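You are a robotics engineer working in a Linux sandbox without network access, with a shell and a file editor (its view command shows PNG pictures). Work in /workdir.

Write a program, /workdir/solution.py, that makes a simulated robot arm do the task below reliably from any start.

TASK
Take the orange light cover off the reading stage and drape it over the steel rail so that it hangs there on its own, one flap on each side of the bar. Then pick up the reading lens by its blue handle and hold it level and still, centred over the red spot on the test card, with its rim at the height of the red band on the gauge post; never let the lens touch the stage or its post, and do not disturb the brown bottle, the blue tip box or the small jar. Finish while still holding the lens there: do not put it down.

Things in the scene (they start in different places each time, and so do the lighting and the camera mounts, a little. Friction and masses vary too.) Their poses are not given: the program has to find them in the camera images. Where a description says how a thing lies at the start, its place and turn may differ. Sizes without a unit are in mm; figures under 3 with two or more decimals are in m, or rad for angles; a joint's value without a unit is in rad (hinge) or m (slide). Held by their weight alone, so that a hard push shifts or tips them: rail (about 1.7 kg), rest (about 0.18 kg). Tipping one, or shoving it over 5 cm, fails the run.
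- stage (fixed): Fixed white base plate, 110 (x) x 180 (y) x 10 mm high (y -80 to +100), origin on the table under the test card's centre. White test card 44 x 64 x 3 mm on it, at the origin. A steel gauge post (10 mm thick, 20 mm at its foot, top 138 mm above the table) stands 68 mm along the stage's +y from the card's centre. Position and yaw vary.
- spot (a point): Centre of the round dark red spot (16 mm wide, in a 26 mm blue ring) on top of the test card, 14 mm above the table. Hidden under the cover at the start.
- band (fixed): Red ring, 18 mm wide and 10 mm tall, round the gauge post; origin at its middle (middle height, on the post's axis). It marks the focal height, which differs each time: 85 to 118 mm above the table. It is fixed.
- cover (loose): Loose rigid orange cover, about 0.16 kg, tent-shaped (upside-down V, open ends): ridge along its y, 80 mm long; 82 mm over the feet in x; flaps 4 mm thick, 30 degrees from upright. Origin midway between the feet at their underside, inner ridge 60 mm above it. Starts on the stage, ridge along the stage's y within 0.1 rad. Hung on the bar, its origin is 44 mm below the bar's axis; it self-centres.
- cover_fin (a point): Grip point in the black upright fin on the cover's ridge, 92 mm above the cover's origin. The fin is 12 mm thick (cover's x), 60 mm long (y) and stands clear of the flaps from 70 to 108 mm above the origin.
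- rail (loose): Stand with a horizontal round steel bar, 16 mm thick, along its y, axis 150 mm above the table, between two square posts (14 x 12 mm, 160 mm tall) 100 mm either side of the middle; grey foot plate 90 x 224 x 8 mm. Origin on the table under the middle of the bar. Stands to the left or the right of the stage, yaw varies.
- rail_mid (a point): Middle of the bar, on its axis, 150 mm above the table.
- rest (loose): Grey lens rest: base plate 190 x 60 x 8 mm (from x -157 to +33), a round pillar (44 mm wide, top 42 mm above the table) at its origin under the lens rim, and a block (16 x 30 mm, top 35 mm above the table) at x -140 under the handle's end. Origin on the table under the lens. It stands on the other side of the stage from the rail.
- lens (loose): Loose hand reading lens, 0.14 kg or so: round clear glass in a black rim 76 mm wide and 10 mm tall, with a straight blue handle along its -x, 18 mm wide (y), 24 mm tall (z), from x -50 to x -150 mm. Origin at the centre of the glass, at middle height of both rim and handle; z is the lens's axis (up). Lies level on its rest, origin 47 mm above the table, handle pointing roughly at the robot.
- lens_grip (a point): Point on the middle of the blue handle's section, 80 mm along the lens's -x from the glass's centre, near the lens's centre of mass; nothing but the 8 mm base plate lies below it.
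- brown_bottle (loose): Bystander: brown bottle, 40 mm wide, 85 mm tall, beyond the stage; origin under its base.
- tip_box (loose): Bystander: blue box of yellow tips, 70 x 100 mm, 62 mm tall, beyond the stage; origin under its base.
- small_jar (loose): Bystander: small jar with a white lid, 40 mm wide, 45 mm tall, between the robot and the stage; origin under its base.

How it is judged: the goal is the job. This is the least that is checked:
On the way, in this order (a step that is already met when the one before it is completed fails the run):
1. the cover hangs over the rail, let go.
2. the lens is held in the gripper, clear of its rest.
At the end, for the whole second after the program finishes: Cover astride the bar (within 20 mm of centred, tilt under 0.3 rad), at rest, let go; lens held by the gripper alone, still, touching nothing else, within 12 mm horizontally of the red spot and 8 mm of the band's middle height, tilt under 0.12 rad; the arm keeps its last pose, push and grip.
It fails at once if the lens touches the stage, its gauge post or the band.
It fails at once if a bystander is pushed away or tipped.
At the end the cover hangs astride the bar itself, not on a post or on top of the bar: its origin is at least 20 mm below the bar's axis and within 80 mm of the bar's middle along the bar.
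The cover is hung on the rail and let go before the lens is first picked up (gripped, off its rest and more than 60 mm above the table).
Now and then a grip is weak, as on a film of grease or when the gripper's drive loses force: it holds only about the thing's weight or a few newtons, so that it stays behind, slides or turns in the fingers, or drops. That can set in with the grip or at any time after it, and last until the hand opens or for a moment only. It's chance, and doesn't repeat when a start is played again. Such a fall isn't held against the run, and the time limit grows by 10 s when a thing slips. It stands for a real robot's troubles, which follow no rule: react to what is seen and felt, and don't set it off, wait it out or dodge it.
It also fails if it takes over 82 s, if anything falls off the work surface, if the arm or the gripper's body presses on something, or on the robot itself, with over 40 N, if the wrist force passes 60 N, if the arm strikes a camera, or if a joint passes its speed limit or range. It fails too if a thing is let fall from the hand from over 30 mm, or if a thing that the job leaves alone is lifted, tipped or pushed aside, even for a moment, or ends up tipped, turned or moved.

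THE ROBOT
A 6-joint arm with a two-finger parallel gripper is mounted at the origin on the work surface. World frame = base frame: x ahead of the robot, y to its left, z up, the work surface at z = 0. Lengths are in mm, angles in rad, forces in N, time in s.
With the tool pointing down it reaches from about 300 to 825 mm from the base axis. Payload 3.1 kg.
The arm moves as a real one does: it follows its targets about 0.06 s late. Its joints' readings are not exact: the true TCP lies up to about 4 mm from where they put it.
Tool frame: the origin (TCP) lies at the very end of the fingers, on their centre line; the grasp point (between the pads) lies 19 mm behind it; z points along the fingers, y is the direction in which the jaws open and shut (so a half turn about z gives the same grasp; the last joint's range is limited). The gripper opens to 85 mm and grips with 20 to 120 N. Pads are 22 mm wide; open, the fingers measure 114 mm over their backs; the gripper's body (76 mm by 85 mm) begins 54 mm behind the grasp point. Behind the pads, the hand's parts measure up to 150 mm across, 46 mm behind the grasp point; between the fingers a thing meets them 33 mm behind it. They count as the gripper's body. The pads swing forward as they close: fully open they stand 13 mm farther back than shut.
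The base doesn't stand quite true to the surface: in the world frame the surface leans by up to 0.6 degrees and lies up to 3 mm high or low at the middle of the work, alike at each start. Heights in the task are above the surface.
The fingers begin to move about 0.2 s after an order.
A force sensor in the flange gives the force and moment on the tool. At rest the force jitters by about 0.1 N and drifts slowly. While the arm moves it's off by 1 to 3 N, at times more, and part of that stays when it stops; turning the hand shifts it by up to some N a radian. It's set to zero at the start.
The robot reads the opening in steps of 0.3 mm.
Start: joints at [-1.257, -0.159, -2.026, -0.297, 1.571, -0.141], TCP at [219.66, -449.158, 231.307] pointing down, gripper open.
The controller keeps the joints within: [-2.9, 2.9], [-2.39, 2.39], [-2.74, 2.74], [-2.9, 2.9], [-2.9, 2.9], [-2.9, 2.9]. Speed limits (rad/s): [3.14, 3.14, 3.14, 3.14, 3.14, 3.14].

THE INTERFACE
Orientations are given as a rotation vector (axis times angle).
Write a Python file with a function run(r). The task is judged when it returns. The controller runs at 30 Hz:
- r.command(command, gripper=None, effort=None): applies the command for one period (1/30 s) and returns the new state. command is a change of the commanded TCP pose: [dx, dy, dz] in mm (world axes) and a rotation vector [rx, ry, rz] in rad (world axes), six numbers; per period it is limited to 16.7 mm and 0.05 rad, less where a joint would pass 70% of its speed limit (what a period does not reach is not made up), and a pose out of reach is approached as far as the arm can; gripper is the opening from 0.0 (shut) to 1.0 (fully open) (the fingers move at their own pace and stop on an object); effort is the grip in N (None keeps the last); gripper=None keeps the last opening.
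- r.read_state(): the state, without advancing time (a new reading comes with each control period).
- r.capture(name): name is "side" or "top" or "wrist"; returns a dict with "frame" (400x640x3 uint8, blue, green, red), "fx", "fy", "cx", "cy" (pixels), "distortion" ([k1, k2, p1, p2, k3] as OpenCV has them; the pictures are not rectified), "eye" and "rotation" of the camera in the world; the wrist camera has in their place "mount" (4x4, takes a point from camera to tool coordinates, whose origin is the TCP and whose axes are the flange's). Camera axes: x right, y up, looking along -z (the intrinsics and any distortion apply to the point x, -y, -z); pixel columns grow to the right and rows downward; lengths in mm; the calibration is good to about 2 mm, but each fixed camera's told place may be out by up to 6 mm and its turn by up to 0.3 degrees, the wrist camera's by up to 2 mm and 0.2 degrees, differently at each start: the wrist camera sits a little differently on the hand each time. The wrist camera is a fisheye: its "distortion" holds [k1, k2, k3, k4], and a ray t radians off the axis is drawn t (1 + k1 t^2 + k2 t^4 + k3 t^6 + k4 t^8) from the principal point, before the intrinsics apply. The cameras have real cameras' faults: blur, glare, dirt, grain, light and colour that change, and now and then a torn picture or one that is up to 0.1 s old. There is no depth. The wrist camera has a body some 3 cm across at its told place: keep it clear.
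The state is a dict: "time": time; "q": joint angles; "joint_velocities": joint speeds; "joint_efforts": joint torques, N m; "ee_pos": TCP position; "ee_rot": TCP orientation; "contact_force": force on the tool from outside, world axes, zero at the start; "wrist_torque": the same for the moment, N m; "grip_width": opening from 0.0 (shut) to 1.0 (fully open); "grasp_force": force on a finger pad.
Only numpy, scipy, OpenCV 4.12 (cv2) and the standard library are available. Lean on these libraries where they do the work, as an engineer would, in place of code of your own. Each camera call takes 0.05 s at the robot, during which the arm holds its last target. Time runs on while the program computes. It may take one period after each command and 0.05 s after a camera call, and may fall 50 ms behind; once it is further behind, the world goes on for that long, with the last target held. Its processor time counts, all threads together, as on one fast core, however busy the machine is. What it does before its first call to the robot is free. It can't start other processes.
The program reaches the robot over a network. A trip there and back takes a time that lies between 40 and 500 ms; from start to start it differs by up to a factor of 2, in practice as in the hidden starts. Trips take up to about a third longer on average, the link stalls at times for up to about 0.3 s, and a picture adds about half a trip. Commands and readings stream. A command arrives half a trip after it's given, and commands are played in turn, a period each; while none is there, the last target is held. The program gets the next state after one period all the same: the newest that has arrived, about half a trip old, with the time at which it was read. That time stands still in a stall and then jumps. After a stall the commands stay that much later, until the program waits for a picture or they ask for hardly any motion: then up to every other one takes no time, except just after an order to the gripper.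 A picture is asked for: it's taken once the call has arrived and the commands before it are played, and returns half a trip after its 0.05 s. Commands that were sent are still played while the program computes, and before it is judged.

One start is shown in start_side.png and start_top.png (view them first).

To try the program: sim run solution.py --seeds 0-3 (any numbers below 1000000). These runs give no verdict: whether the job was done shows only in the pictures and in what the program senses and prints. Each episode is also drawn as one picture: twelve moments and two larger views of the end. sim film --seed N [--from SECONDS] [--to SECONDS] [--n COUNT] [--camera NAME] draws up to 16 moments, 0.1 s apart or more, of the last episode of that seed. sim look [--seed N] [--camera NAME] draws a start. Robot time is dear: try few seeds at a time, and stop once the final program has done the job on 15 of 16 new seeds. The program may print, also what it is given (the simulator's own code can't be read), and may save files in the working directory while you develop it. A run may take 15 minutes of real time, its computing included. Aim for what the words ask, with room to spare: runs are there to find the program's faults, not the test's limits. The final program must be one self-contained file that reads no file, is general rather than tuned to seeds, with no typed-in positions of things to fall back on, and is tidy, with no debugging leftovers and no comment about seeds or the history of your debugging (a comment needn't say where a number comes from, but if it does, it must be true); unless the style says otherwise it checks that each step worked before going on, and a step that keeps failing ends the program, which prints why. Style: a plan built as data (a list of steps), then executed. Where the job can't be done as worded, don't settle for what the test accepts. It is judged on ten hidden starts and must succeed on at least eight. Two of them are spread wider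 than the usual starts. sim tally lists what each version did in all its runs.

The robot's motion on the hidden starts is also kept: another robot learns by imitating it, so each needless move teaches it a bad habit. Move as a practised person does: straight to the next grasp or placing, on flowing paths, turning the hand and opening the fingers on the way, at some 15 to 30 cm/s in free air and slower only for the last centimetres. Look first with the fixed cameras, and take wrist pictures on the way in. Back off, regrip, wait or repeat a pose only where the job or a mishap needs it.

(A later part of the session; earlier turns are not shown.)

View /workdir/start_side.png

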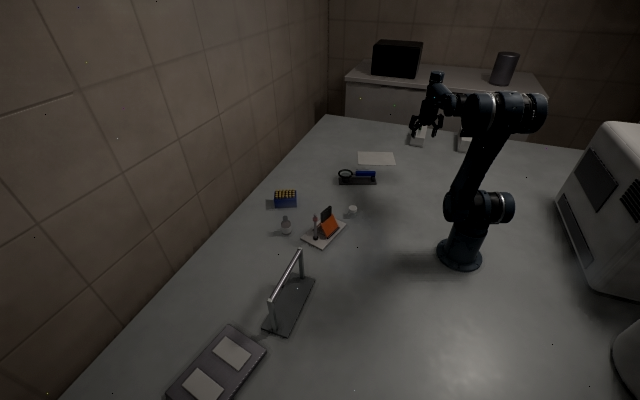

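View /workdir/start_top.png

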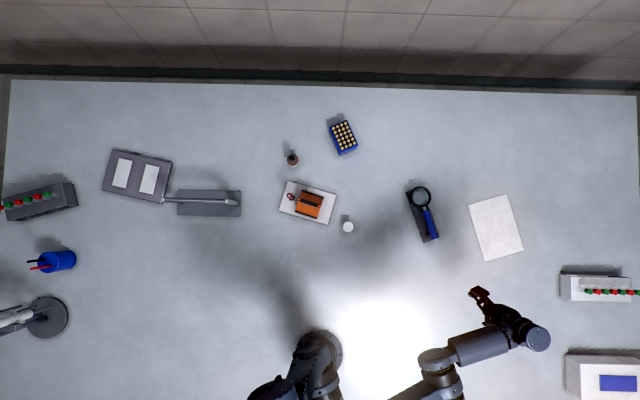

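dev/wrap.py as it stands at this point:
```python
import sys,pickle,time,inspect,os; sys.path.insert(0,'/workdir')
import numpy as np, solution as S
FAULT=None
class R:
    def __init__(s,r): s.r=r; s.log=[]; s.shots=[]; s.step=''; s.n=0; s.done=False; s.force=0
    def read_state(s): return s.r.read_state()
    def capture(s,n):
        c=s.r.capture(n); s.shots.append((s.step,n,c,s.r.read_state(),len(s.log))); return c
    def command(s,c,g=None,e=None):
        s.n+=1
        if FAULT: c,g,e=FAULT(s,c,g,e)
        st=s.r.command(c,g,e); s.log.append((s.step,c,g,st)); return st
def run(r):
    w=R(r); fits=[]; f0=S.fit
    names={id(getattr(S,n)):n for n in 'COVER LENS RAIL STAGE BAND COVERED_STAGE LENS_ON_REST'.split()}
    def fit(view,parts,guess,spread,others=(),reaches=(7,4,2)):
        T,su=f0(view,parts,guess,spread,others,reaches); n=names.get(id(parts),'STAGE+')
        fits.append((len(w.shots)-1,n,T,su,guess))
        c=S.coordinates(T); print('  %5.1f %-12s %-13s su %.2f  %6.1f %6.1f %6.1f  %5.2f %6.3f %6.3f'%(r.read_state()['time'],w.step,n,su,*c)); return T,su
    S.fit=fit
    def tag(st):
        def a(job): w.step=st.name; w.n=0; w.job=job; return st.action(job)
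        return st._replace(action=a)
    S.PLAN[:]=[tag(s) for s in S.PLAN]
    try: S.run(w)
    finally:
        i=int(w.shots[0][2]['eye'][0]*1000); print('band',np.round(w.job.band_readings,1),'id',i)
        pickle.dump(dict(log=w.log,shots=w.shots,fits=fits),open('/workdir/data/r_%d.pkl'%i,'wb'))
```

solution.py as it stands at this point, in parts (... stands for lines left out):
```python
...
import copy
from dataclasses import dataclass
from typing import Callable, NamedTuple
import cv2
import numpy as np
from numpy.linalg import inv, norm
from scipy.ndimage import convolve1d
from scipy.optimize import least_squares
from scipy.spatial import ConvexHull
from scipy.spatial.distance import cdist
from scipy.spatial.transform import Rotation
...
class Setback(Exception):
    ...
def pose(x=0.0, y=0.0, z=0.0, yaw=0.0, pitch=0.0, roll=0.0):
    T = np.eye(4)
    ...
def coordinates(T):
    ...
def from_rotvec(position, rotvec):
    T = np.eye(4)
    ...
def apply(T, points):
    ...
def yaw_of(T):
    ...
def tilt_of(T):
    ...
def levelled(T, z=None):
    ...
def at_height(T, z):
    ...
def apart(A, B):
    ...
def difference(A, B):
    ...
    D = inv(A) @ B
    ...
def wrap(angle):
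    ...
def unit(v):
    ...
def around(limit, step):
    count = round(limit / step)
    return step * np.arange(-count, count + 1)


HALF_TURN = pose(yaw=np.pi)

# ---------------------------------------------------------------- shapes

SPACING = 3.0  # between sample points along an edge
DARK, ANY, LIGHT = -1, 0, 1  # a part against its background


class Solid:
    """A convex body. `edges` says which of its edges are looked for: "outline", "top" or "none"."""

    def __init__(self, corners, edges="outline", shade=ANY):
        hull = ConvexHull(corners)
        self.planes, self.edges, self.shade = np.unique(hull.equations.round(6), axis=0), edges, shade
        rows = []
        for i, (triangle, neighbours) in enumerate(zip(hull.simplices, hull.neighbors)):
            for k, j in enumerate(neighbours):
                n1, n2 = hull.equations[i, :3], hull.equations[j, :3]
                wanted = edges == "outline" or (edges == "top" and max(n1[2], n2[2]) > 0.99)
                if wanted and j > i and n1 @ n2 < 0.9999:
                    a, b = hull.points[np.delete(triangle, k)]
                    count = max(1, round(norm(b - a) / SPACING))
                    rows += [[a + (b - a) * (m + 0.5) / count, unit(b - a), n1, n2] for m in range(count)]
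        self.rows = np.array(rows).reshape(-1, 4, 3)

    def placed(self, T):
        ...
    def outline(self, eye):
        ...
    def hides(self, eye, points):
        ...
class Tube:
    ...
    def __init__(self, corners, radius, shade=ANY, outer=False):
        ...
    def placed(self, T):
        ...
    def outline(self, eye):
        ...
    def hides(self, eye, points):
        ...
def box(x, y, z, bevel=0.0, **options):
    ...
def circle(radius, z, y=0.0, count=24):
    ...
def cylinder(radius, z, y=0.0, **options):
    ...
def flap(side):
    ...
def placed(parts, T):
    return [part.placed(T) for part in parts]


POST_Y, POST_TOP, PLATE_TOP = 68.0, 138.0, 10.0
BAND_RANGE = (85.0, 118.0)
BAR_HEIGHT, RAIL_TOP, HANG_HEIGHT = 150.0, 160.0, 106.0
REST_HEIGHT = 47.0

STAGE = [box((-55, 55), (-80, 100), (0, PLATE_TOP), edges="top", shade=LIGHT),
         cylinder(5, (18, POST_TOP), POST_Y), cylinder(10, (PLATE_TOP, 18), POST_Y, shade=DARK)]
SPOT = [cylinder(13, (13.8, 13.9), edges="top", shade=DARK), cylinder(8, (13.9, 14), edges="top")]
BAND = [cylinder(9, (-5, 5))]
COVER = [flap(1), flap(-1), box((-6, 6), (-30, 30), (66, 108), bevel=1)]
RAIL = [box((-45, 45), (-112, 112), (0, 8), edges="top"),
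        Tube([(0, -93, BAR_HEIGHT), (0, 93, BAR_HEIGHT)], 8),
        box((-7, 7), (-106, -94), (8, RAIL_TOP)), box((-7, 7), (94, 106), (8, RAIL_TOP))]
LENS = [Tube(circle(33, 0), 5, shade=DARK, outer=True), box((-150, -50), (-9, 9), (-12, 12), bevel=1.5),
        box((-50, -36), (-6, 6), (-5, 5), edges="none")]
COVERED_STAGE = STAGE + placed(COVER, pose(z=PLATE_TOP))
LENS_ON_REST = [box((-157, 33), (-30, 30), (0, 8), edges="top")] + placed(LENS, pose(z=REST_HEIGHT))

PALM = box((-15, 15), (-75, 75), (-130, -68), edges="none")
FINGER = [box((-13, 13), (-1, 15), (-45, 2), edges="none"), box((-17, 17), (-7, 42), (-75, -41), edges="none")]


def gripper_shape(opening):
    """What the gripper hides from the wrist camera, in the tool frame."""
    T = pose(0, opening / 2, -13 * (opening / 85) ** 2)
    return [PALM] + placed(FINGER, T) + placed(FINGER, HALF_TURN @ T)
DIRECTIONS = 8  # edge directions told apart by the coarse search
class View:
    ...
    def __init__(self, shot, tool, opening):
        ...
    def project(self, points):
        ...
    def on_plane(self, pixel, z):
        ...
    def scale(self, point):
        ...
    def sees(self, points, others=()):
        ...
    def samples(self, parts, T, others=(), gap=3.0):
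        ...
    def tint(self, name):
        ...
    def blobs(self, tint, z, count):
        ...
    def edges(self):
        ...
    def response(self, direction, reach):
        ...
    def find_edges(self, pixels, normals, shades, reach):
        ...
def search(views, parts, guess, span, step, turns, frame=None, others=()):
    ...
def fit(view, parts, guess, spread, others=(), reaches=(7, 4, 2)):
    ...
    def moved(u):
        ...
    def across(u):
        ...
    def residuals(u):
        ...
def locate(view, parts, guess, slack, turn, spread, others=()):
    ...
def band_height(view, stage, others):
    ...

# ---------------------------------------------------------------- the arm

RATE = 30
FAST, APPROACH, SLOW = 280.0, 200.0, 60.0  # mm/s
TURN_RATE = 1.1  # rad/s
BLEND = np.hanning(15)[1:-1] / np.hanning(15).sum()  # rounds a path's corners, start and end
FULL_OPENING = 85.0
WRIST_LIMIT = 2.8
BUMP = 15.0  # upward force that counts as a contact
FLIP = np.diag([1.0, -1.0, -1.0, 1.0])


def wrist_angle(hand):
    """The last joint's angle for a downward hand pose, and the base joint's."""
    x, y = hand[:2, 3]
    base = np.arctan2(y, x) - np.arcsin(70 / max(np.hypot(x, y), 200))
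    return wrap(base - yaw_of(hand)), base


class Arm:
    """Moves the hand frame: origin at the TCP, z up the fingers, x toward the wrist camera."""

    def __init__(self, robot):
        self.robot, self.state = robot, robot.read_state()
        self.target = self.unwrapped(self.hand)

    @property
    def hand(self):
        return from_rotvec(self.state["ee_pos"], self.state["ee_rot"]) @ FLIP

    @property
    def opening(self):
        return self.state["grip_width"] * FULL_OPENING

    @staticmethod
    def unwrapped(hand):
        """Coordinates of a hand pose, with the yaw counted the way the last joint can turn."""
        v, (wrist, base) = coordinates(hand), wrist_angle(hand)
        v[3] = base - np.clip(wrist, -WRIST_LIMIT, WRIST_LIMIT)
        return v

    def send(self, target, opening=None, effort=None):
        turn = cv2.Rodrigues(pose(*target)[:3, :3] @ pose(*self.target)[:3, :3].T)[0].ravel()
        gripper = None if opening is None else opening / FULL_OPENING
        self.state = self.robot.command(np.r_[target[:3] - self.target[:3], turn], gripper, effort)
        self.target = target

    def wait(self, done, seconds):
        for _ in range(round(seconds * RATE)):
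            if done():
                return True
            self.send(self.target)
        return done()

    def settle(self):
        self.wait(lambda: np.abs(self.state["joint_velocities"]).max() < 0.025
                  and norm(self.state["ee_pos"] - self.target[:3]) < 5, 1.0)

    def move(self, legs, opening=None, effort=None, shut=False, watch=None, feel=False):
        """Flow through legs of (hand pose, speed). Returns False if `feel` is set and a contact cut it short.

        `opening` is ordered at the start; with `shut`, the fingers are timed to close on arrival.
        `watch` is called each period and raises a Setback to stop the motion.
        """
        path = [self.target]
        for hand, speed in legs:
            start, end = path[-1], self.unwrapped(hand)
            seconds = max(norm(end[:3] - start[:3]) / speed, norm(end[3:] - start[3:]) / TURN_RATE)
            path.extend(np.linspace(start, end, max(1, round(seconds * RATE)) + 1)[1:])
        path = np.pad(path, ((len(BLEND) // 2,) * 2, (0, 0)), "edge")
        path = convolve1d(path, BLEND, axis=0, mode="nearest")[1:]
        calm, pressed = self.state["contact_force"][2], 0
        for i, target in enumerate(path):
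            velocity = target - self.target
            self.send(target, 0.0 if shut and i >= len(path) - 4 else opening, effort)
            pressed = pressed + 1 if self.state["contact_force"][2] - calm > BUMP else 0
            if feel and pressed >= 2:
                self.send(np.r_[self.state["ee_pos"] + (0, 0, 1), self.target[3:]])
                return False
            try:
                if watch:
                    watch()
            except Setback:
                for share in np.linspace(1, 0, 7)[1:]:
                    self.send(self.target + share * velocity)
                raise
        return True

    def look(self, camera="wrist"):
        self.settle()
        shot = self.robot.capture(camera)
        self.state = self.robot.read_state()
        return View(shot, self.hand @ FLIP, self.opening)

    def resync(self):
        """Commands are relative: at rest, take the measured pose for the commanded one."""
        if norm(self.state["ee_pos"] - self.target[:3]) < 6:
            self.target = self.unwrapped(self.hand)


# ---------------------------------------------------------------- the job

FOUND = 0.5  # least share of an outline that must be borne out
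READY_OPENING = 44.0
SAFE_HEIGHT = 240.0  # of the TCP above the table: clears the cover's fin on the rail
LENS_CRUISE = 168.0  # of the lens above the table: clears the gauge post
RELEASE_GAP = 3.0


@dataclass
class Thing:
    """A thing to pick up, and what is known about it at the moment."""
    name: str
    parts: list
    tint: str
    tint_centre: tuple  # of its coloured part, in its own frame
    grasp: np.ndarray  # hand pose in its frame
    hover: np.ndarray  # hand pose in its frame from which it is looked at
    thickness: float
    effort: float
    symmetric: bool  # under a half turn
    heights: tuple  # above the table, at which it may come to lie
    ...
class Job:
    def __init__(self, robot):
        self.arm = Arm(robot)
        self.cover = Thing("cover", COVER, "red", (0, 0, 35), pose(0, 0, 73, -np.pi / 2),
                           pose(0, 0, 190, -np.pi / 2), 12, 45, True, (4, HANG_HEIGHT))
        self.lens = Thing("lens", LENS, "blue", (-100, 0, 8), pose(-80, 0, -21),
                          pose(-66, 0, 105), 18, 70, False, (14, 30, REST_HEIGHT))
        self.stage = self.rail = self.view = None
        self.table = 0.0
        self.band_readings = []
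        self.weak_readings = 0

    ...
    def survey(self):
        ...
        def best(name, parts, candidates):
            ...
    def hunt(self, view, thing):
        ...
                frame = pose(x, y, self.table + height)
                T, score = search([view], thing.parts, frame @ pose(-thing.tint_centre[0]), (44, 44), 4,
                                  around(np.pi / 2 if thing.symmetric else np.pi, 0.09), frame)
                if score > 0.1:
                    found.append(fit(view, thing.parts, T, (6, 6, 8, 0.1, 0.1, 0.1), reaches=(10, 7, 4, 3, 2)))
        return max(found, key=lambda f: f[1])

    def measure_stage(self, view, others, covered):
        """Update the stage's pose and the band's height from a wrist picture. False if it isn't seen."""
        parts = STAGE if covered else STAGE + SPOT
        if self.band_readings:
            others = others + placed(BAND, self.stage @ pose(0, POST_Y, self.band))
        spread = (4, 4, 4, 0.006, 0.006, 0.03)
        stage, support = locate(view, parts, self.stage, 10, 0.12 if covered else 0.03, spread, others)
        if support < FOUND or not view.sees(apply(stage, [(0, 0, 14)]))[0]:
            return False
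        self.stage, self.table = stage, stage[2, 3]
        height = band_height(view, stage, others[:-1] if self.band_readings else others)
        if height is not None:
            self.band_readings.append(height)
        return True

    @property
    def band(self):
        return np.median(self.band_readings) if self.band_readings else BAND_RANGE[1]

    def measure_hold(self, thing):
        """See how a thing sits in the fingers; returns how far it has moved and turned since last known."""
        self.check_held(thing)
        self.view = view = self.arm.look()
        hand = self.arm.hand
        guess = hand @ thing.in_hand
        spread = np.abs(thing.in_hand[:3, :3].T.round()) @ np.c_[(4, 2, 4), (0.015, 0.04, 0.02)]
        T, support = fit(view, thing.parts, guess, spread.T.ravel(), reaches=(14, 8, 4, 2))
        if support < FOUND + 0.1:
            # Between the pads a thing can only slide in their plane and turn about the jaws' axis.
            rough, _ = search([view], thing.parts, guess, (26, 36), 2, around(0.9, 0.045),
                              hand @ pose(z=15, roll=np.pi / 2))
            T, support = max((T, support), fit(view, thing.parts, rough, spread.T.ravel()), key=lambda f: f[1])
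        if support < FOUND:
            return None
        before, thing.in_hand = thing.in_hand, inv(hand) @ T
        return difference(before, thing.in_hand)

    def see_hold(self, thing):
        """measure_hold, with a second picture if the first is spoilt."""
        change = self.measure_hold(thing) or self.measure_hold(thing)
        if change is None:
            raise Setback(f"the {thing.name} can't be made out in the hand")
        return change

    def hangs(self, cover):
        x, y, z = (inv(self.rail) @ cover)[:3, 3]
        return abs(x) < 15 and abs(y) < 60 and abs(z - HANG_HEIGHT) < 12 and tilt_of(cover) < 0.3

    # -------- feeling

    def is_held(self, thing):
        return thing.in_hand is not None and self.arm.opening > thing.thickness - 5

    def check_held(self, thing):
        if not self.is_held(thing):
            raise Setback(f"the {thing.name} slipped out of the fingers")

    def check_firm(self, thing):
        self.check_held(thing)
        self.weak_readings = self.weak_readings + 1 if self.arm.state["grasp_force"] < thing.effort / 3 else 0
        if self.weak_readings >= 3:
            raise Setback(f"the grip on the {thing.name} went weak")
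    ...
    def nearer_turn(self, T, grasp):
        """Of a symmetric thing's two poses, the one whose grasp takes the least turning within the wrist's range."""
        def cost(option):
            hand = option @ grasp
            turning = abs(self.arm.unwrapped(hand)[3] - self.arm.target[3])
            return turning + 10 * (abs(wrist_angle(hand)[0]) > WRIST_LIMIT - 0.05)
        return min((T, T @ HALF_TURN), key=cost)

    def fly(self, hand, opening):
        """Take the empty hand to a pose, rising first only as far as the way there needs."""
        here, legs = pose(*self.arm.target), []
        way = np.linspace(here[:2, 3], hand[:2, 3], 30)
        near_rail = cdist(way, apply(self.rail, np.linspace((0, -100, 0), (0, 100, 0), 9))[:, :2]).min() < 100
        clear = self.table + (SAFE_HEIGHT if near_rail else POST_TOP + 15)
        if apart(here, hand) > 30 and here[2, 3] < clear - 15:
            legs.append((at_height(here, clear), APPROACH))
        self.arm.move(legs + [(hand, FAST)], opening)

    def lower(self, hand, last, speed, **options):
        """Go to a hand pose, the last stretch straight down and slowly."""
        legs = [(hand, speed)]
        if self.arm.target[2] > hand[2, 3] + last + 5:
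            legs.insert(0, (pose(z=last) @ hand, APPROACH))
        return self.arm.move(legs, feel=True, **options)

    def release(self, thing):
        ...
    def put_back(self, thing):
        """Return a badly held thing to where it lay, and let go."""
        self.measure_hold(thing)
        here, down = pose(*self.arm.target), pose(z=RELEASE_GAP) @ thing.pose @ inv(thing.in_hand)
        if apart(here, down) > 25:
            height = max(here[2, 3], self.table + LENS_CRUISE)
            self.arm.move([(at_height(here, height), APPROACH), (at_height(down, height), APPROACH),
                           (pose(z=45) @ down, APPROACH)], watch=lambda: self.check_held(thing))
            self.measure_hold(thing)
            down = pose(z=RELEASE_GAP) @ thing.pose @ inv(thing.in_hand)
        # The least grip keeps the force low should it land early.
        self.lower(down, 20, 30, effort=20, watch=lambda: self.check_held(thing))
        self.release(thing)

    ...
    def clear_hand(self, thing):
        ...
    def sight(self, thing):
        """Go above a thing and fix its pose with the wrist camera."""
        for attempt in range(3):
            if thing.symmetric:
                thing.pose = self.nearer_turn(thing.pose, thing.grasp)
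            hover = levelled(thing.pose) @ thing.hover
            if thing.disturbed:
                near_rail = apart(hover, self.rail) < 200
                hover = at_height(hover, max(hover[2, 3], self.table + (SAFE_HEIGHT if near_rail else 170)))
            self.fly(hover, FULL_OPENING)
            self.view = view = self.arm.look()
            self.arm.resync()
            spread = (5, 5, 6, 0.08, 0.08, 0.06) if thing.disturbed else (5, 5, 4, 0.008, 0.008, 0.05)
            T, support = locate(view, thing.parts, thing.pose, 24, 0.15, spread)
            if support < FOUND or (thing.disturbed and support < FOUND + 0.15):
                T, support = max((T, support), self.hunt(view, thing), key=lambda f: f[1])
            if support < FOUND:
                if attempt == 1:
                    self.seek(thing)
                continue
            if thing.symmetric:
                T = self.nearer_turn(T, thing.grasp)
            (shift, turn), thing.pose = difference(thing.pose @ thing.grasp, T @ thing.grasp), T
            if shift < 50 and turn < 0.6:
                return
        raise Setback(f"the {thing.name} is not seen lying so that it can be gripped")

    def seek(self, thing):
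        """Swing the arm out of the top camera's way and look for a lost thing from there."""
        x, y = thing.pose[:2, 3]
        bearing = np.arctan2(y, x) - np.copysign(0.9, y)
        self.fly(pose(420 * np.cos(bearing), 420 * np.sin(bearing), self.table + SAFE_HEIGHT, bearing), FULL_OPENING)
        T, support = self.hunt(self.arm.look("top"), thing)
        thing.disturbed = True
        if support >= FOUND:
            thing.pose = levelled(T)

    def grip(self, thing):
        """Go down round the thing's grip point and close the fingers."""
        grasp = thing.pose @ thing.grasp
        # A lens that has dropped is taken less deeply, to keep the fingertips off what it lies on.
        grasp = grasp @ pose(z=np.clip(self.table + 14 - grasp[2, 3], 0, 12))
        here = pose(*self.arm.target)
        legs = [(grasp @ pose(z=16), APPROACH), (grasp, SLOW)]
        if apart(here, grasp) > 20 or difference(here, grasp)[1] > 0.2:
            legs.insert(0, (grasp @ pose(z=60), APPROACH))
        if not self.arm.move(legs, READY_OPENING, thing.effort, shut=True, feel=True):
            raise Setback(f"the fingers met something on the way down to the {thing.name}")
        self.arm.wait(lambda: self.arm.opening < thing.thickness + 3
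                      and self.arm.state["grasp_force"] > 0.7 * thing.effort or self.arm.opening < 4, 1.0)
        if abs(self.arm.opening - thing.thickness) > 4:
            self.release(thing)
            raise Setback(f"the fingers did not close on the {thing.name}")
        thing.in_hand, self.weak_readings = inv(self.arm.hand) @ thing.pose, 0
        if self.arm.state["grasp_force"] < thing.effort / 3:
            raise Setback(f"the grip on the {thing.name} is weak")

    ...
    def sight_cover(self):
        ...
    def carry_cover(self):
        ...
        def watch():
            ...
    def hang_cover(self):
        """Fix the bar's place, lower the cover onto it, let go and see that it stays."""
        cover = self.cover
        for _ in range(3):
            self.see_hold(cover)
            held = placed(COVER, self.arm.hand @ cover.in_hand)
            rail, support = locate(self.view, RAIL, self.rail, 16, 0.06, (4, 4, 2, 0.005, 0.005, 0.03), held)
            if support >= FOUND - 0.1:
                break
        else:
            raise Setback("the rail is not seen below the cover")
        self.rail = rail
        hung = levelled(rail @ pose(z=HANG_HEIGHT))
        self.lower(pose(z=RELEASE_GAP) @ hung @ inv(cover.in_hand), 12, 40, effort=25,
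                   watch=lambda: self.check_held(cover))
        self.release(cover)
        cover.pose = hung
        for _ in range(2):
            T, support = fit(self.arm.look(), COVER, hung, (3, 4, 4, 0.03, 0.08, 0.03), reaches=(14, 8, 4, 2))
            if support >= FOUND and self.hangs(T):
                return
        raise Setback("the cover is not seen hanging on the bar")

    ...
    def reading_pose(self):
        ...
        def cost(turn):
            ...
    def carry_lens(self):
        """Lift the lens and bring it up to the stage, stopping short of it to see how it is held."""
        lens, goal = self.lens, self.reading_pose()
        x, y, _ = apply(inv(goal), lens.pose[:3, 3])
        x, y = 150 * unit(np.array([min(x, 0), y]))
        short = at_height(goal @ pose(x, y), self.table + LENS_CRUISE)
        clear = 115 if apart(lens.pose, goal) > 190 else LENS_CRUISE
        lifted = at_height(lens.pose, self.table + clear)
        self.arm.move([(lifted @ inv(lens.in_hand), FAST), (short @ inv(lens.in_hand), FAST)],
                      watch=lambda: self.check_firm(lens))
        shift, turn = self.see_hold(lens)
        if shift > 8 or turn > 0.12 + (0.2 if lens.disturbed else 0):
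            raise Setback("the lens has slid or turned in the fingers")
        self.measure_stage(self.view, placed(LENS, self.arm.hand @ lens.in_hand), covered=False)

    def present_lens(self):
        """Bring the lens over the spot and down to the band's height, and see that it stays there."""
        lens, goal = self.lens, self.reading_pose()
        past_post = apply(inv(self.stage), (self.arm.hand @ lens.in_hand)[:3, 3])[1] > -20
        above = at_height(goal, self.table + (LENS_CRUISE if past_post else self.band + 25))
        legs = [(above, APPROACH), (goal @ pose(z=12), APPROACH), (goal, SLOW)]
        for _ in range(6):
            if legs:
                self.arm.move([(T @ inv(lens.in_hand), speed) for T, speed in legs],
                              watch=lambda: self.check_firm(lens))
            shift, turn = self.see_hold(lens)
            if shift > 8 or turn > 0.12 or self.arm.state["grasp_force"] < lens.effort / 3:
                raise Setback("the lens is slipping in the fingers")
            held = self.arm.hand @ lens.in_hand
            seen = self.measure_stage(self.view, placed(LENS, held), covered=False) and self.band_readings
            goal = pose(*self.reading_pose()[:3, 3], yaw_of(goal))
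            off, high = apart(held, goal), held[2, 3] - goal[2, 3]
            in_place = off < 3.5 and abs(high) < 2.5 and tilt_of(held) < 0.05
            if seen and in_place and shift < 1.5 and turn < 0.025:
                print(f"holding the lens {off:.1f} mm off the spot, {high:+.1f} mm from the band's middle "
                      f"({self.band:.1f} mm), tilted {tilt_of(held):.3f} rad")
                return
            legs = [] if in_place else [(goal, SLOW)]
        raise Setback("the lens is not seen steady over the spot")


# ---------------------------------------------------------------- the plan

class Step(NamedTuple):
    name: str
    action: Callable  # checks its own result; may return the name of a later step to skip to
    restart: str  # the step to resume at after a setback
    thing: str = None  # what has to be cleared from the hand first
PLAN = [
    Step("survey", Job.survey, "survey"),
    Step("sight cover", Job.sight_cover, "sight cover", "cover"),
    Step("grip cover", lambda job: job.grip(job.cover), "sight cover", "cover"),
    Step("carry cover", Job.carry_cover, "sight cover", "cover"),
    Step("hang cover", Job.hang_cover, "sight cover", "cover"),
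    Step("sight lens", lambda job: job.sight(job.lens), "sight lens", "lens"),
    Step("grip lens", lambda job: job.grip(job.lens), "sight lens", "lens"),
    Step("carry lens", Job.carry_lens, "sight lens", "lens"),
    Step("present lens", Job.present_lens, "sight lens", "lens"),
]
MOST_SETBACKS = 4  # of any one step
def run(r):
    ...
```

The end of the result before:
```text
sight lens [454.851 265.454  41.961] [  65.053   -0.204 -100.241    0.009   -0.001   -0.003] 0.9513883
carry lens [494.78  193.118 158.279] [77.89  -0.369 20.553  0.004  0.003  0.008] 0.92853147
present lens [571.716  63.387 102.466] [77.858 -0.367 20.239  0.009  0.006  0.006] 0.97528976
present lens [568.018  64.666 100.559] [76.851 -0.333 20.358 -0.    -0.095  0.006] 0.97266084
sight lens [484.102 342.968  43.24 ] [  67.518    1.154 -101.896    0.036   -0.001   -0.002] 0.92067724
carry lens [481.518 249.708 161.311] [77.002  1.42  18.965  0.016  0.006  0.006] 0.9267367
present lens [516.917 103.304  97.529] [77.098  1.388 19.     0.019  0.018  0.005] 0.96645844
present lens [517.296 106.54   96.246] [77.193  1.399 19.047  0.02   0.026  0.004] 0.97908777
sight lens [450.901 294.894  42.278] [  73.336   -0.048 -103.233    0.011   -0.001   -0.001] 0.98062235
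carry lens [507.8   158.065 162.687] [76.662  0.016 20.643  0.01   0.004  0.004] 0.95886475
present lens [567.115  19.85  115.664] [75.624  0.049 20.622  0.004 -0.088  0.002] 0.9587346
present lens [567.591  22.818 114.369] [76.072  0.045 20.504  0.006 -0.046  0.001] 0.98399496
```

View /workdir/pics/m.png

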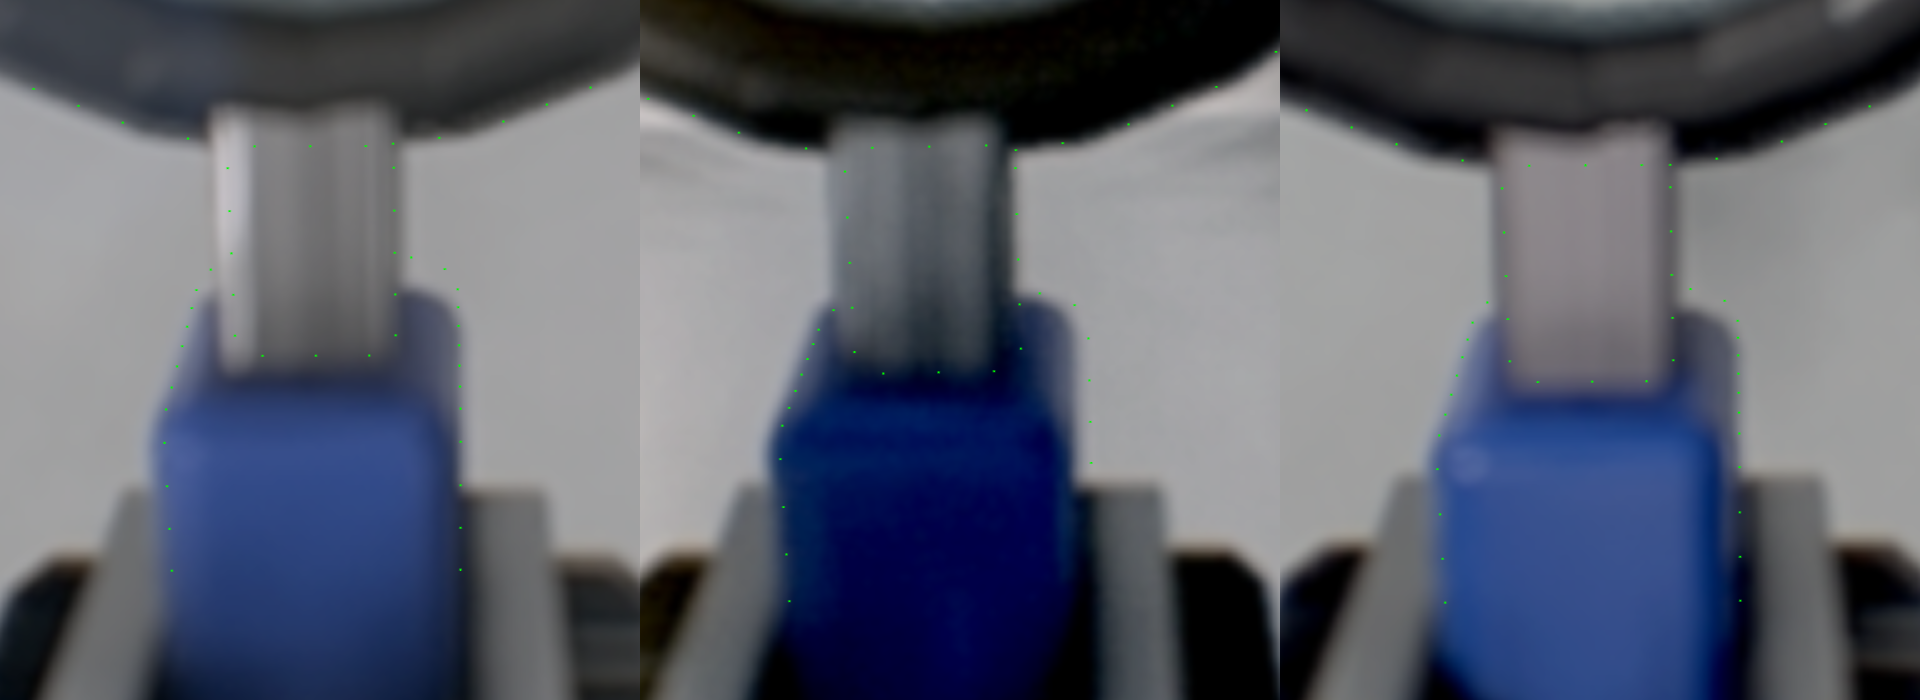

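```bash
cd /workdir; python3 - <<'E'
s=open('solution.py').read()
def rep(a,b,n=1):
    global s
    assert s.count(a)>=1,a
    s=s.replace(a,b)
def between(a,b,new):
    global s
    i=s.index(a); j=s.index(b,i); s=s[:i]+new+s[j:]
between("RAIL = [","PALM =",'''RAIL = [box((-45, 45), (-112, 112), (0, 8), edges="top"), Tube([(0, -93, BAR_HEIGHT), (0, 93, BAR_HEIGHT)], 8),
        *(box((-7, 7), (y - 6, y + 6), (8, RAIL_TOP - 1)) for y in (-100, 100)),
        *(box((-7, 7), (y - 6, y + 6), (RAIL_TOP - 1, RAIL_TOP), edges="top") for y in (-100, 100))]
HANDLE = box((-150, -50), (-9, 9), (-12, 12), bevel=1.8)
LENS = [Tube(circle(33, 0), 5, shade=DARK, outer=True), HANDLE, box((-50, -34), (-5.4, 5.4), (-5, 5), edges="top")]
COVERED_STAGE = STAGE + placed(COVER, pose(z=PLATE_TOP))
LENS_ON_REST = [box((-157, 33), (-30, 30), (0, 8), edges="top"),
                *placed([Tube(circle(33, 0), 4.6, shade=DARK), HANDLE], pose(z=REST_HEIGHT))]

''')
rep('''"outline", "top" or "none"."""''','''"outline" or "top"."""''')
rep(', edges="none")',')')
rep('''wanted = edges == "outline" or (edges == "top" and max(n1[2], n2[2]) > 0.99)''','''wanted = edges == "outline" or max(n1[2], n2[2]) > 0.99''')
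rep("FULL_OPENING = 85.0\n","FULL_OPENING = 85.0\nSTART_TCP = (219.66, -449.158, 231.307)  # the controller's first target, from which the commands count\n")
rep('''        self.target = self.unwrapped(self.hand)

    @property
    def hand''','''        self.target = self.unwrapped(pose(*START_TCP, yaw_of(self.hand)))

    @property
    def hand''')
between("    def settle(self):","    def move(self",'''    @property
    def lag(self):
        return norm(self.state["ee_pos"] - self.target[:3])

    def settle(self):
        if not self.wait(lambda: np.abs(self.state["joint_velocities"]).max() < 0.025 and self.lag < 5, 1.5):
            self.target = self.unwrapped(self.hand)  # the controller has cut a command short

''')
between("    def resync(self):","# ---------------------------------------------------------------- the job","\n")
rep("            self.arm.resync()\n","")
rep('''            velocity = target - self.target
            self.send(target, 0.0 if shut and i >= len(path) - 4 else opening, effort)
            pressed = pressed + 1 if self.state["contact_force"][2] - calm > BUMP else 0
''','''            velocity, read_at = target - self.target, self.state["time"]
            self.send(target, 0.0 if shut and i >= len(path) - 4 else opening, effort)
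            if self.state["time"] > read_at:
                pressed = pressed + 1 if self.state["contact_force"][2] - calm > BUMP else 0
''')
rep('''    def look(self, camera''','''    def descend(self, legs, **options):
        """move() with an eye on the force. A jolt can feel like a contact, so a contact is confirmed slowly."""
        return self.move(legs, feel=True, **options) or self.move([(legs[-1][0], SLOW / 2)], feel=True, **options)

    def look(self, camera''')
between("    def measure_stage(","    def hangs(",'''    def measure_stage(self, view, others, covered):
        """Update the stage's pose and the band's height from a wrist picture. False if the stage isn't seen."""
        if not view.sees(apply(self.stage, [(15, 0, PLATE_TOP), (15, POST_Y, PLATE_TOP)])).all():
            return False
        band = placed(BAND, self.stage @ pose(0, POST_Y, self.band)) if self.band_readings else []
        stage, support = locate(view, STAGE if covered else STAGE + SPOT, levelled(self.stage), 12,
                                0.12 if covered else 0.06, (4, 4, 4, 0.006, 0.006, 0.03), others + band)
        if support < FOUND:
            return False
        self.stage, self.table = stage, stage[2, 3]
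        height = band_height(view, stage, others)
        if height is not None:
            self.band_readings.append(height)
        return True

    @property
    def band(self):
        """The band's height: the latest reading, as far as it agrees with the others."""
        if not self.band_readings:
            return np.mean(BAND_RANGE)
        usual = np.median(self.band_readings)
        return np.clip(self.band_readings[-1], usual - 2, usual + 2)

    def measure_hold(self, thing):
        """See how a thing sits in the fingers. Returns how far it has moved in them, or None if it isn't seen."""
        self.check_held(thing)
        self.view = view = self.arm.look()
        hand = self.arm.hand
        guess = hand @ thing.in_hand

        def spread(pitch):
            return (np.abs(thing.in_hand[:3, :3].T.round()) @ np.c_[(4, 2, 4), (0.002, pitch, 0.02)]).T.ravel()

        # The camera sees a shift in the fingers far better than a turn, and any turn shows as a shift:
        # so a thing that hasn't shifted keeps the attitude in which it was gripped.
        T, support = fit(view, thing.parts, guess, spread(0.002), reaches=(14, 8, 4, 2))
        if support < FOUND or difference(guess, T)[0] > SLID:
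            rough, _ = search([view], thing.parts, guess, (20, 36), 2, around(0.9, 0.045),
                              hand @ pose(z=15, roll=np.pi / 2))
            turned, turned_support = fit(view, thing.parts, rough, spread(0.05))
            if turned_support > support:
                T, support = turned, turned_support
        if support < FOUND:
            return None
        thing.in_hand = inv(hand) @ T
        shift, turn = difference(guess, T)
        return max(shift, 40 * turn)

    def see_hold(self, thing):
        """measure_hold, with further pictures if one is spoilt."""
        for _ in range(3):
            shift = self.measure_hold(thing)
            if shift is not None:
                return shift
        raise Setback(f"the {thing.name} can't be made out in the hand")

''')
rep("RELEASE_GAP = 3.0\n","RELEASE_GAP = 3.0\nSLID = 4.5  # a shift in the fingers beyond the error of measurement\n")
rep("def fly(self, hand, opening):","def fly(self, hand):")
rep("self.arm.move(legs + [(hand, FAST)], opening)","self.arm.move(legs + [(hand, FAST)], READY_OPENING)")
rep("self.fly(hover, FULL_OPENING)","self.fly(hover)")
rep(", bearing), FULL_OPENING)",", bearing))")
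rep("return self.arm.move(legs, feel=True, **options)","return self.arm.descend(legs, **options)")
rep("if not self.arm.move(legs, READY_OPENING, thing.effort, shut=True, feel=True):","if not self.arm.descend(legs, opening=READY_OPENING, effort=thing.effort, shut=True):")
between("        for _ in range(3):\n            self.see_hold(cover)","        self.release(cover)",'''        gap = 5 * RELEASE_GAP  # enough for the fixed cameras' error, should the wrist camera not see the rail
        for _ in range(2):
            self.see_hold(cover)
            held = placed(COVER, self.arm.hand @ cover.in_hand)
            rough, _ = search([self.view], RAIL, self.rail, (16, 8), 2, around(0.06, 0.02), others=held)
            rail, support = fit(self.view, RAIL, rough, (3, 3, 2, 0.004, 0.004, 0.02), held, reaches=(4, 3, 2))
            if support >= FOUND - 0.1:
                self.rail, gap = rail, RELEASE_GAP
                break
        hung = levelled(self.rail @ pose(z=HANG_HEIGHT))
        down = pose(z=gap) @ hung @ inv(cover.in_hand)
        landed_early = not self.lower(down, 12, 40, effort=25, watch=lambda: self.check_held(cover))
        if landed_early and self.arm.target[2] > down[2, 3] + 15:
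            raise Setback("the cover met something above the bar")
''')
between("        shift, turn = self.see_hold(lens)\n        if shift > 8 or turn > 0.12 + (","        self.measure_stage(self.view, placed(LENS, self.arm.hand",'''        if self.see_hold(lens) > SLID + (3 if lens.disturbed else 0):
            raise Setback("the lens has slid or turned in the fingers")
''')
between("        for _ in range(6):\n            if legs:","# ---------------------------------------------------------------- the plan",'''        slid = 0.0
        for _ in range(6):
            if legs:
                self.arm.move([(T @ inv(lens.in_hand), speed) for T, speed in legs], watch=watch)
            shift = self.see_hold(lens)
            slid += shift if shift > 1.2 else 0
            if slid > SLID or self.arm.state["grasp_force"] < lens.effort / 3:
                raise Setback("the lens is slipping in the fingers")
            seen = self.measure_stage(self.view, placed(LENS, self.arm.hand @ lens.in_hand), covered=False)
            goal, held = pose(*self.reading_pose()[:3, 3], yaw_of(goal)), pose(*self.arm.target) @ lens.in_hand
            off, high = apart(held, goal), held[2, 3] - goal[2, 3]
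            legs = [] if off < 4 and abs(high) < 2.5 else [(goal, SLOW)]
            if seen and self.band_readings and not legs and shift <= 1.2:
                self.arm.wait(lambda: self.arm.lag < 1, 0.5)
                watch()
                print(f"holding the lens {off:.1f} mm off the spot and {high:+.1f} mm from the band's middle, "
                      f"which is {self.band:.1f} mm above the table")
                return
        raise Setback("the lens is not seen steady over the spot")


''')
rep('''(goal @ pose(z=12), APPROACH), (goal, SLOW)]
''','''(goal @ pose(z=12), APPROACH), (goal, SLOW)]

        def watch():
            self.check_firm(lens)

''')
rep('''        here, down = pose(*self.arm.target), pose(z=RELEASE_GAP) @ thing.pose @ inv(thing.in_hand)
        if apart(here, down) > 25:
            height = max(here[2, 3], self.table + LENS_CRUISE)
''','''        here, down = pose(*self.arm.target), pose(z=RELEASE_GAP) @ thing.pose @ inv(thing.in_hand)
        if apart(here, down) > 25:
            height = max(here[2, 3], self.table + thing.cruise)
''')
rep("    effort: float\n","    effort: float\n    cruise: float  # TCP height above the table at which it clears everything\n")
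rep("12, 45, True,","12, 45, 265, True,"); rep("18, 70, False,","18, 70, LENS_CRUISE, False,")
open('solution.py','w').write(s)
E
sim run dev/wrap.py --seeds 4-9
```

```text
seed 4: ran (23.74 s, 1.23 s of it while the program computed)
  peaks (forces smoothed over 0.04 s; joint_speed as a share of its limit): {'wrist_N': 6.89, 'joint_speed': 0.32}
  printed:
        0.4 survey       COVERED_STAGE su 0.75   666.4  -67.7    0.0  -0.25  0.000  0.000
        0.6 survey       LENS_ON_REST  su 0.75   545.5  303.1    0.0   0.31  0.000  0.000
        0.8 survey       RAIL          su 0.70   477.4 -318.0    0.0  -0.21  0.000  0.000
        3.6 sight cover  COVER         su 0.75   673.3  -72.4    3.0  -0.24  0.002 -0.003
        3.6 sight cover  STAGE         su 0.82   667.1  -76.4   -9.8  -0.26  0.005 -0.001
        3.7 sight cover  BAND          su 0.89   685.3  -10.8   90.6  -0.26  0.005 -0.001
        3.7 sight cover  COVER         su 0.83   673.5  -72.0    0.3  -0.24  0.000  0.000
    6.0 s, carry cover: the grip on the cover went weak
        6.6 carry cover  COVER         su 0.24   670.9  -72.0   56.7  -0.25  0.003 -0.000
        6.7 carry cover  COVER         su 0.57   672.0  -74.1   19.3  -0.24  0.003  0.006
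    putting the cover back: the cover slipped out of the fingers
        8.3 sight cover  COVER         su 0.88   670.6  -71.2   -2.4  -0.24  0.003 -0.012
       12.3 hang cover   COVER         su 0.69   483.2 -324.9  187.4  -0.21  0.003 -0.001
       12.4 hang cover   COVER         su 0.67   483.2 -325.0  188.0  -0.21  0.003 -0.002
       12.4 hang cover   RAIL          su 0.53   479.1 -317.5   -9.8  -0.23  0.003 -0.000
       14.0 hang cover   COVER         su 0.71   479.8 -318.6  100.2  -0.24 -0.006 -0.016
       17.3 sight lens   LENS          su 0.76   547.7  300.5   39.4   0.33  0.000 -0.001
       20.4 carry lens   LENS          su 0.85   621.4   64.8  159.5  -0.26  0.002 -0.003
       22.2 present lens LENS          su 0.84   667.9  -79.4   91.7  -0.27 -0.002 -0.001
       22.3 present lens STAGE+        su 0.59   668.0  -75.3   -8.6  -0.26  0.001 -0.000
       22.3 present lens BAND          su 0.48   685.8   -9.6   92.0  -0.26  0.001 -0.000
    holding the lens 1.4 mm off the spot and -1.4 mm from the band's middle, which is 100.6 mm above the table
    band [100.4 100.6] id 445621
seed 5: ran (19.67 s, 1.1 s of it while the program computed)
  peaks (forces smoothed over 0.04 s; joint_speed as a share of its limit): {'wrist_N': 9.49, 'joint_speed': 0.44}
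  printed:
        0.7 survey       COVERED_STAGE su 0.87   662.0  -45.9    0.0  -0.16  0.000  0.000
        0.9 survey       LENS_ON_REST  su 0.91   393.8 -335.6    0.0  -0.38  0.000  0.000
        1.1 survey       RAIL          su 0.68   527.1  229.3    0.0  -0.32  0.000  0.000
        4.1 sight cover  COVER         su 0.80   659.9  -50.2    3.7  -0.23  0.007  0.000
        4.1 sight cover  STAGE         su 0.87   660.8  -49.4   -9.2  -0.14  0.004  0.001
        4.2 sight cover  BAND          su 0.99   671.0   17.7  106.8  -0.14  0.004  0.001
        4.2 sight cover  COVER         su 0.76   660.1  -50.0    0.8  -0.23  0.000  0.000
        8.1 hang cover   COVER         su 0.79   524.8  224.0  185.2  -0.32  0.001 -0.002
        8.2 hang cover   COVER         su 0.79   524.7  223.8  185.3  -0.32  0.001 -0.008
        8.2 hang cover   RAIL          su 0.51   520.8  227.4   -8.9  -0.30  0.000 -0.000
        9.8 hang cover   COVER         su 0.69   523.2  226.0  101.6  -0.32 -0.011 -0.020
       13.0 sight lens   LENS          su 0.85   393.7 -341.7   39.0  -0.40  0.000 -0.000
       16.4 carry lens   LENS          su 0.84   559.7 -159.2  159.7  -0.14  0.000  0.002
       18.1 present lens LENS          su 0.82   662.1  -48.7  107.6  -0.14 -0.002 -0.001
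       18.2 present lens STAGE+        su 0.81   663.6  -48.6   -8.1  -0.14  0.001  0.001
       18.2 present lens BAND          su 0.84   673.4   18.4  106.8  -0.14  0.001  0.001
    holding the lens 2.6 mm off the spot and -0.1 mm from the band's middle, which is 114.8 mm above the table
    band [115.9 114.8] id 432778
seed 6: ran (20.22 s, 1.17 s of it while the program computed)
  peaks (forces smoothed over 0.04 s; joint_speed as a share of its limit): {'wrist_N': 6.58, 'joint_speed': 0.4}
  printed:
        0.5 survey       COVERED_STAGE su 0.85   528.8   18.9    0.0  -0.07  0.000  0.000
        0.7 survey       LENS_ON_REST  su 0.88   615.7 -307.4    0.0   0.05  0.000  0.000
        0.9 survey       RAIL          su 0.62   554.0  354.0    0.0  -0.13  0.000  0.000
        3.9 sight cover  COVER         su 0.72   524.7   12.3    7.2  -0.11  0.003 -0.002
        3.9 sight cover  STAGE         su 0.82   529.4   16.7   -5.8  -0.09  0.004  0.000
        4.0 sight cover  BAND          su 0.89   535.9   84.4  107.7  -0.09  0.004  0.000
        4.0 sight cover  COVER         su 0.73   525.0   12.8    4.2  -0.11  0.000  0.000
        8.1 hang cover   COVER         su 0.71   549.5  345.9  184.4  -0.14  0.000 -0.002
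        8.1 hang cover   RAIL          su 0.53   556.2  343.6   -5.0  -0.15 -0.004  0.000
        9.8 hang cover   COVER         su 0.60   554.6  347.1  102.5  -0.14  0.008 -0.011
       13.4 sight lens   LENS          su 0.79   614.0 -310.2   41.5   0.07  0.002 -0.001
       16.8 carry lens   LENS          su 0.89   516.8 -132.3  162.5  -0.08  0.001  0.000
       16.9 carry lens   STAGE+        su 0.81   531.3   17.1   -4.9  -0.09  0.001  0.001
       18.7 present lens LENS          su 0.79   531.6   18.7  109.2  -0.08 -0.001  0.001
       18.8 present lens STAGE+        su 0.67   530.1   15.7   -4.8  -0.09  0.003  0.001
       18.8 present lens BAND          su 0.85   536.5   83.2  108.0  -0.09  0.003  0.001
    holding the lens 1.8 mm off the spot and +0.7 mm from the band's middle, which is 112.8 mm above the table
    band [113.5 112.8] id 424560
seed 7: ran (19.44 s, 1.09 s of it while the program computed)
  peaks (forces smoothed over 0.04 s; joint_speed as a share of its limit): {'wrist_N': 6.29, 'joint_speed': 0.29}
  printed:
        0.4 survey       COVERED_STAGE su 0.85   578.1  104.2    0.0  -0.16  0.000  0.000
        0.6 survey       LENS_ON_REST  su 0.86   530.5  388.2    0.0  -0.18  0.000  0.000
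        0.9 survey       RAIL          su 0.62   561.3 -170.8    0.0   0.25  0.000  0.000
        4.2 sight cover  COVER         su 0.78   583.6  105.7    7.7  -0.07 -0.002  0.000
        4.2 sight cover  STAGE         su 0.85   578.2  104.3   -5.8  -0.17  0.001 -0.001
        4.2 sight cover  BAND          su 0.98   590.1  171.3  100.1  -0.17  0.001 -0.001
        4.2 sight cover  COVER         su 0.79   583.7  106.1    4.2  -0.07  0.000  0.000
        8.0 hang cover   COVER         su 0.71   565.7 -170.7  187.5   0.25  0.004 -0.002
        8.1 hang cover   COVER         su 0.69   565.8 -171.3  188.0   0.25  0.004 -0.014
        8.1 hang cover   RAIL          su 0.60   557.8 -173.4   -5.9   0.21 -0.000  0.001
        9.7 hang cover   COVER         su 0.70   557.8 -174.3  102.4   0.21 -0.004 -0.010
       13.1 sight lens   LENS          su 0.90   533.5  388.4   42.5  -0.19  0.001  0.000
       16.1 carry lens   LENS          su 0.85   555.1  251.7  163.7  -0.18 -0.000 -0.003
       17.9 present lens LENS          su 0.89   578.8  102.1  100.8  -0.18 -0.001 -0.000
       18.0 present lens STAGE+        su 0.81   577.3  105.1   -6.1  -0.17  0.003  0.002
       18.0 present lens BAND          su 0.82   589.5  171.7   99.6  -0.17  0.003  0.002
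    holding the lens 0.9 mm off the spot and +0.7 mm from the band's middle, which is 105.5 mm above the table
    band [105.9 105.5] id 413781
seed 8: ran (20.64 s, 1.06 s of it while the program computed)
  peaks (forces smoothed over 0.04 s; joint_speed as a share of its limit): {'wrist_N': 6.76, 'joint_speed': 0.41}
  printed:
        0.4 survey       COVERED_STAGE su 0.84   599.2  143.4    0.0   0.17  0.000  0.000
        0.6 survey       LENS_ON_REST  su 0.85   481.6 -279.3    0.0  -0.01  0.000  0.000
        0.9 survey       RAIL          su 0.89   523.0  382.6    0.0  -0.08  0.000  0.000
        4.5 sight cover  COVER         su 0.72   598.7  145.3    4.8   0.19  0.004 -0.002
        4.5 sight cover  STAGE         su 0.85   601.1  143.6   -6.1   0.16  0.005  0.000
        4.5 sight cover  BAND          su 0.97   590.9  210.9   96.0   0.16  0.005  0.000
        4.5 sight cover  COVER         su 0.80   598.7  145.4    3.9   0.19  0.000  0.000
        8.3 hang cover   COVER         su 0.71   521.9  382.9  187.0  -0.08  0.002  0.001
        8.4 hang cover   COVER         su 0.70   522.0  383.6  187.4  -0.08  0.002  0.013
        8.4 hang cover   RAIL          su 0.57   522.8  384.6   -5.7  -0.08 -0.001 -0.000
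       10.0 hang cover   COVER         su 0.72   523.2  384.5  103.9  -0.10 -0.003 -0.024
       13.7 sight lens   LENS          su 0.85   482.1 -279.4   40.3  -0.04  0.002 -0.000
       17.3 carry lens   LENS          su 0.87   560.2    0.8  163.0   0.17  0.000  0.002
       19.1 present lens LENS          su 0.86   602.0  145.5   97.0   0.16 -0.002  0.000
       19.2 present lens STAGE+        su 0.62   600.4  143.4   -5.7   0.16  0.005 -0.001
       19.2 present lens BAND          su 0.73   590.0  210.7   95.3   0.16  0.005 -0.001
    holding the lens 0.6 mm off the spot and +0.6 mm from the band's middle, which is 101.1 mm above the table
    band [102.1 101.1] id 428912
seed 9: ran (18.93 s, 1.08 s of it while the program computed)
  peaks (forces smoothed over 0.04 s; joint_speed as a share of its limit): {'wrist_N': 4.92, 'joint_speed': 0.47}
  printed:
        0.4 survey       COVERED_STAGE su 0.66   671.0  103.7    0.0   0.22  0.000  0.000
        0.6 survey       LENS_ON_REST  su 0.91   444.4 -202.2    0.0   0.12  0.000  0.000
        0.9 survey       RAIL          su 0.77   489.6  257.6    0.0   0.27  0.000  0.000
        4.2 sight cover  COVER         su 0.85   663.9   97.1    4.9   0.20  0.006 -0.002
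        4.2 sight cover  STAGE         su 0.81   665.7   95.9   -7.5   0.15  0.003  0.002
        4.3 sight cover  BAND          su 0.75   655.9  163.0  108.8   0.15  0.003  0.002
        4.3 sight cover  COVER         su 0.71   663.7   97.5    2.6   0.20  0.000  0.000
        7.8 hang cover   COVER         su 0.70   481.6  250.1  187.5   0.27  0.002 -0.000
        8.0 hang cover   COVER         su 0.68   481.8  249.6  187.8   0.27  0.002 -0.011
        8.0 hang cover   RAIL          su 0.69   484.3  245.6   -6.7   0.28  0.001 -0.000
        9.6 hang cover   COVER         su 0.60   485.4  247.3  101.2   0.28 -0.007 -0.019
       12.5 sight lens   LENS          su 0.90   438.5 -208.5   41.1   0.12  0.002 -0.002
       15.8 carry lens   LENS          su 0.89   575.3  -24.5  161.6   0.16  0.000  0.002
       17.4 present lens LENS          su 0.89   667.1   96.5  109.9   0.16 -0.002 -0.002
       17.4 present lens STAGE+        su 0.73   667.1   96.1   -6.9   0.16  0.000  0.002
       17.4 present lens BAND          su 0.56   656.5  163.0  106.9   0.16  0.000  0.002
    holding the lens 0.9 mm off the spot and +1.8 mm from the band's middle, which is 113.7 mm above the table
    band [116.1 113.7] id 443664
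seed 4 drawn, picture: /workdir/pics/film_29_4.png
seed 5 drawn, picture: /workdir/pics/film_29_5.png
seed 6 drawn, picture: /workdir/pics/film_29_6.png
seed 7 drawn, picture: /workdir/pics/film_29_7.png
seed 8 drawn, picture: /workdir/pics/film_29_8.png
seed 9 drawn, picture: /workdir/pics/film_29_9.png
6 run
```

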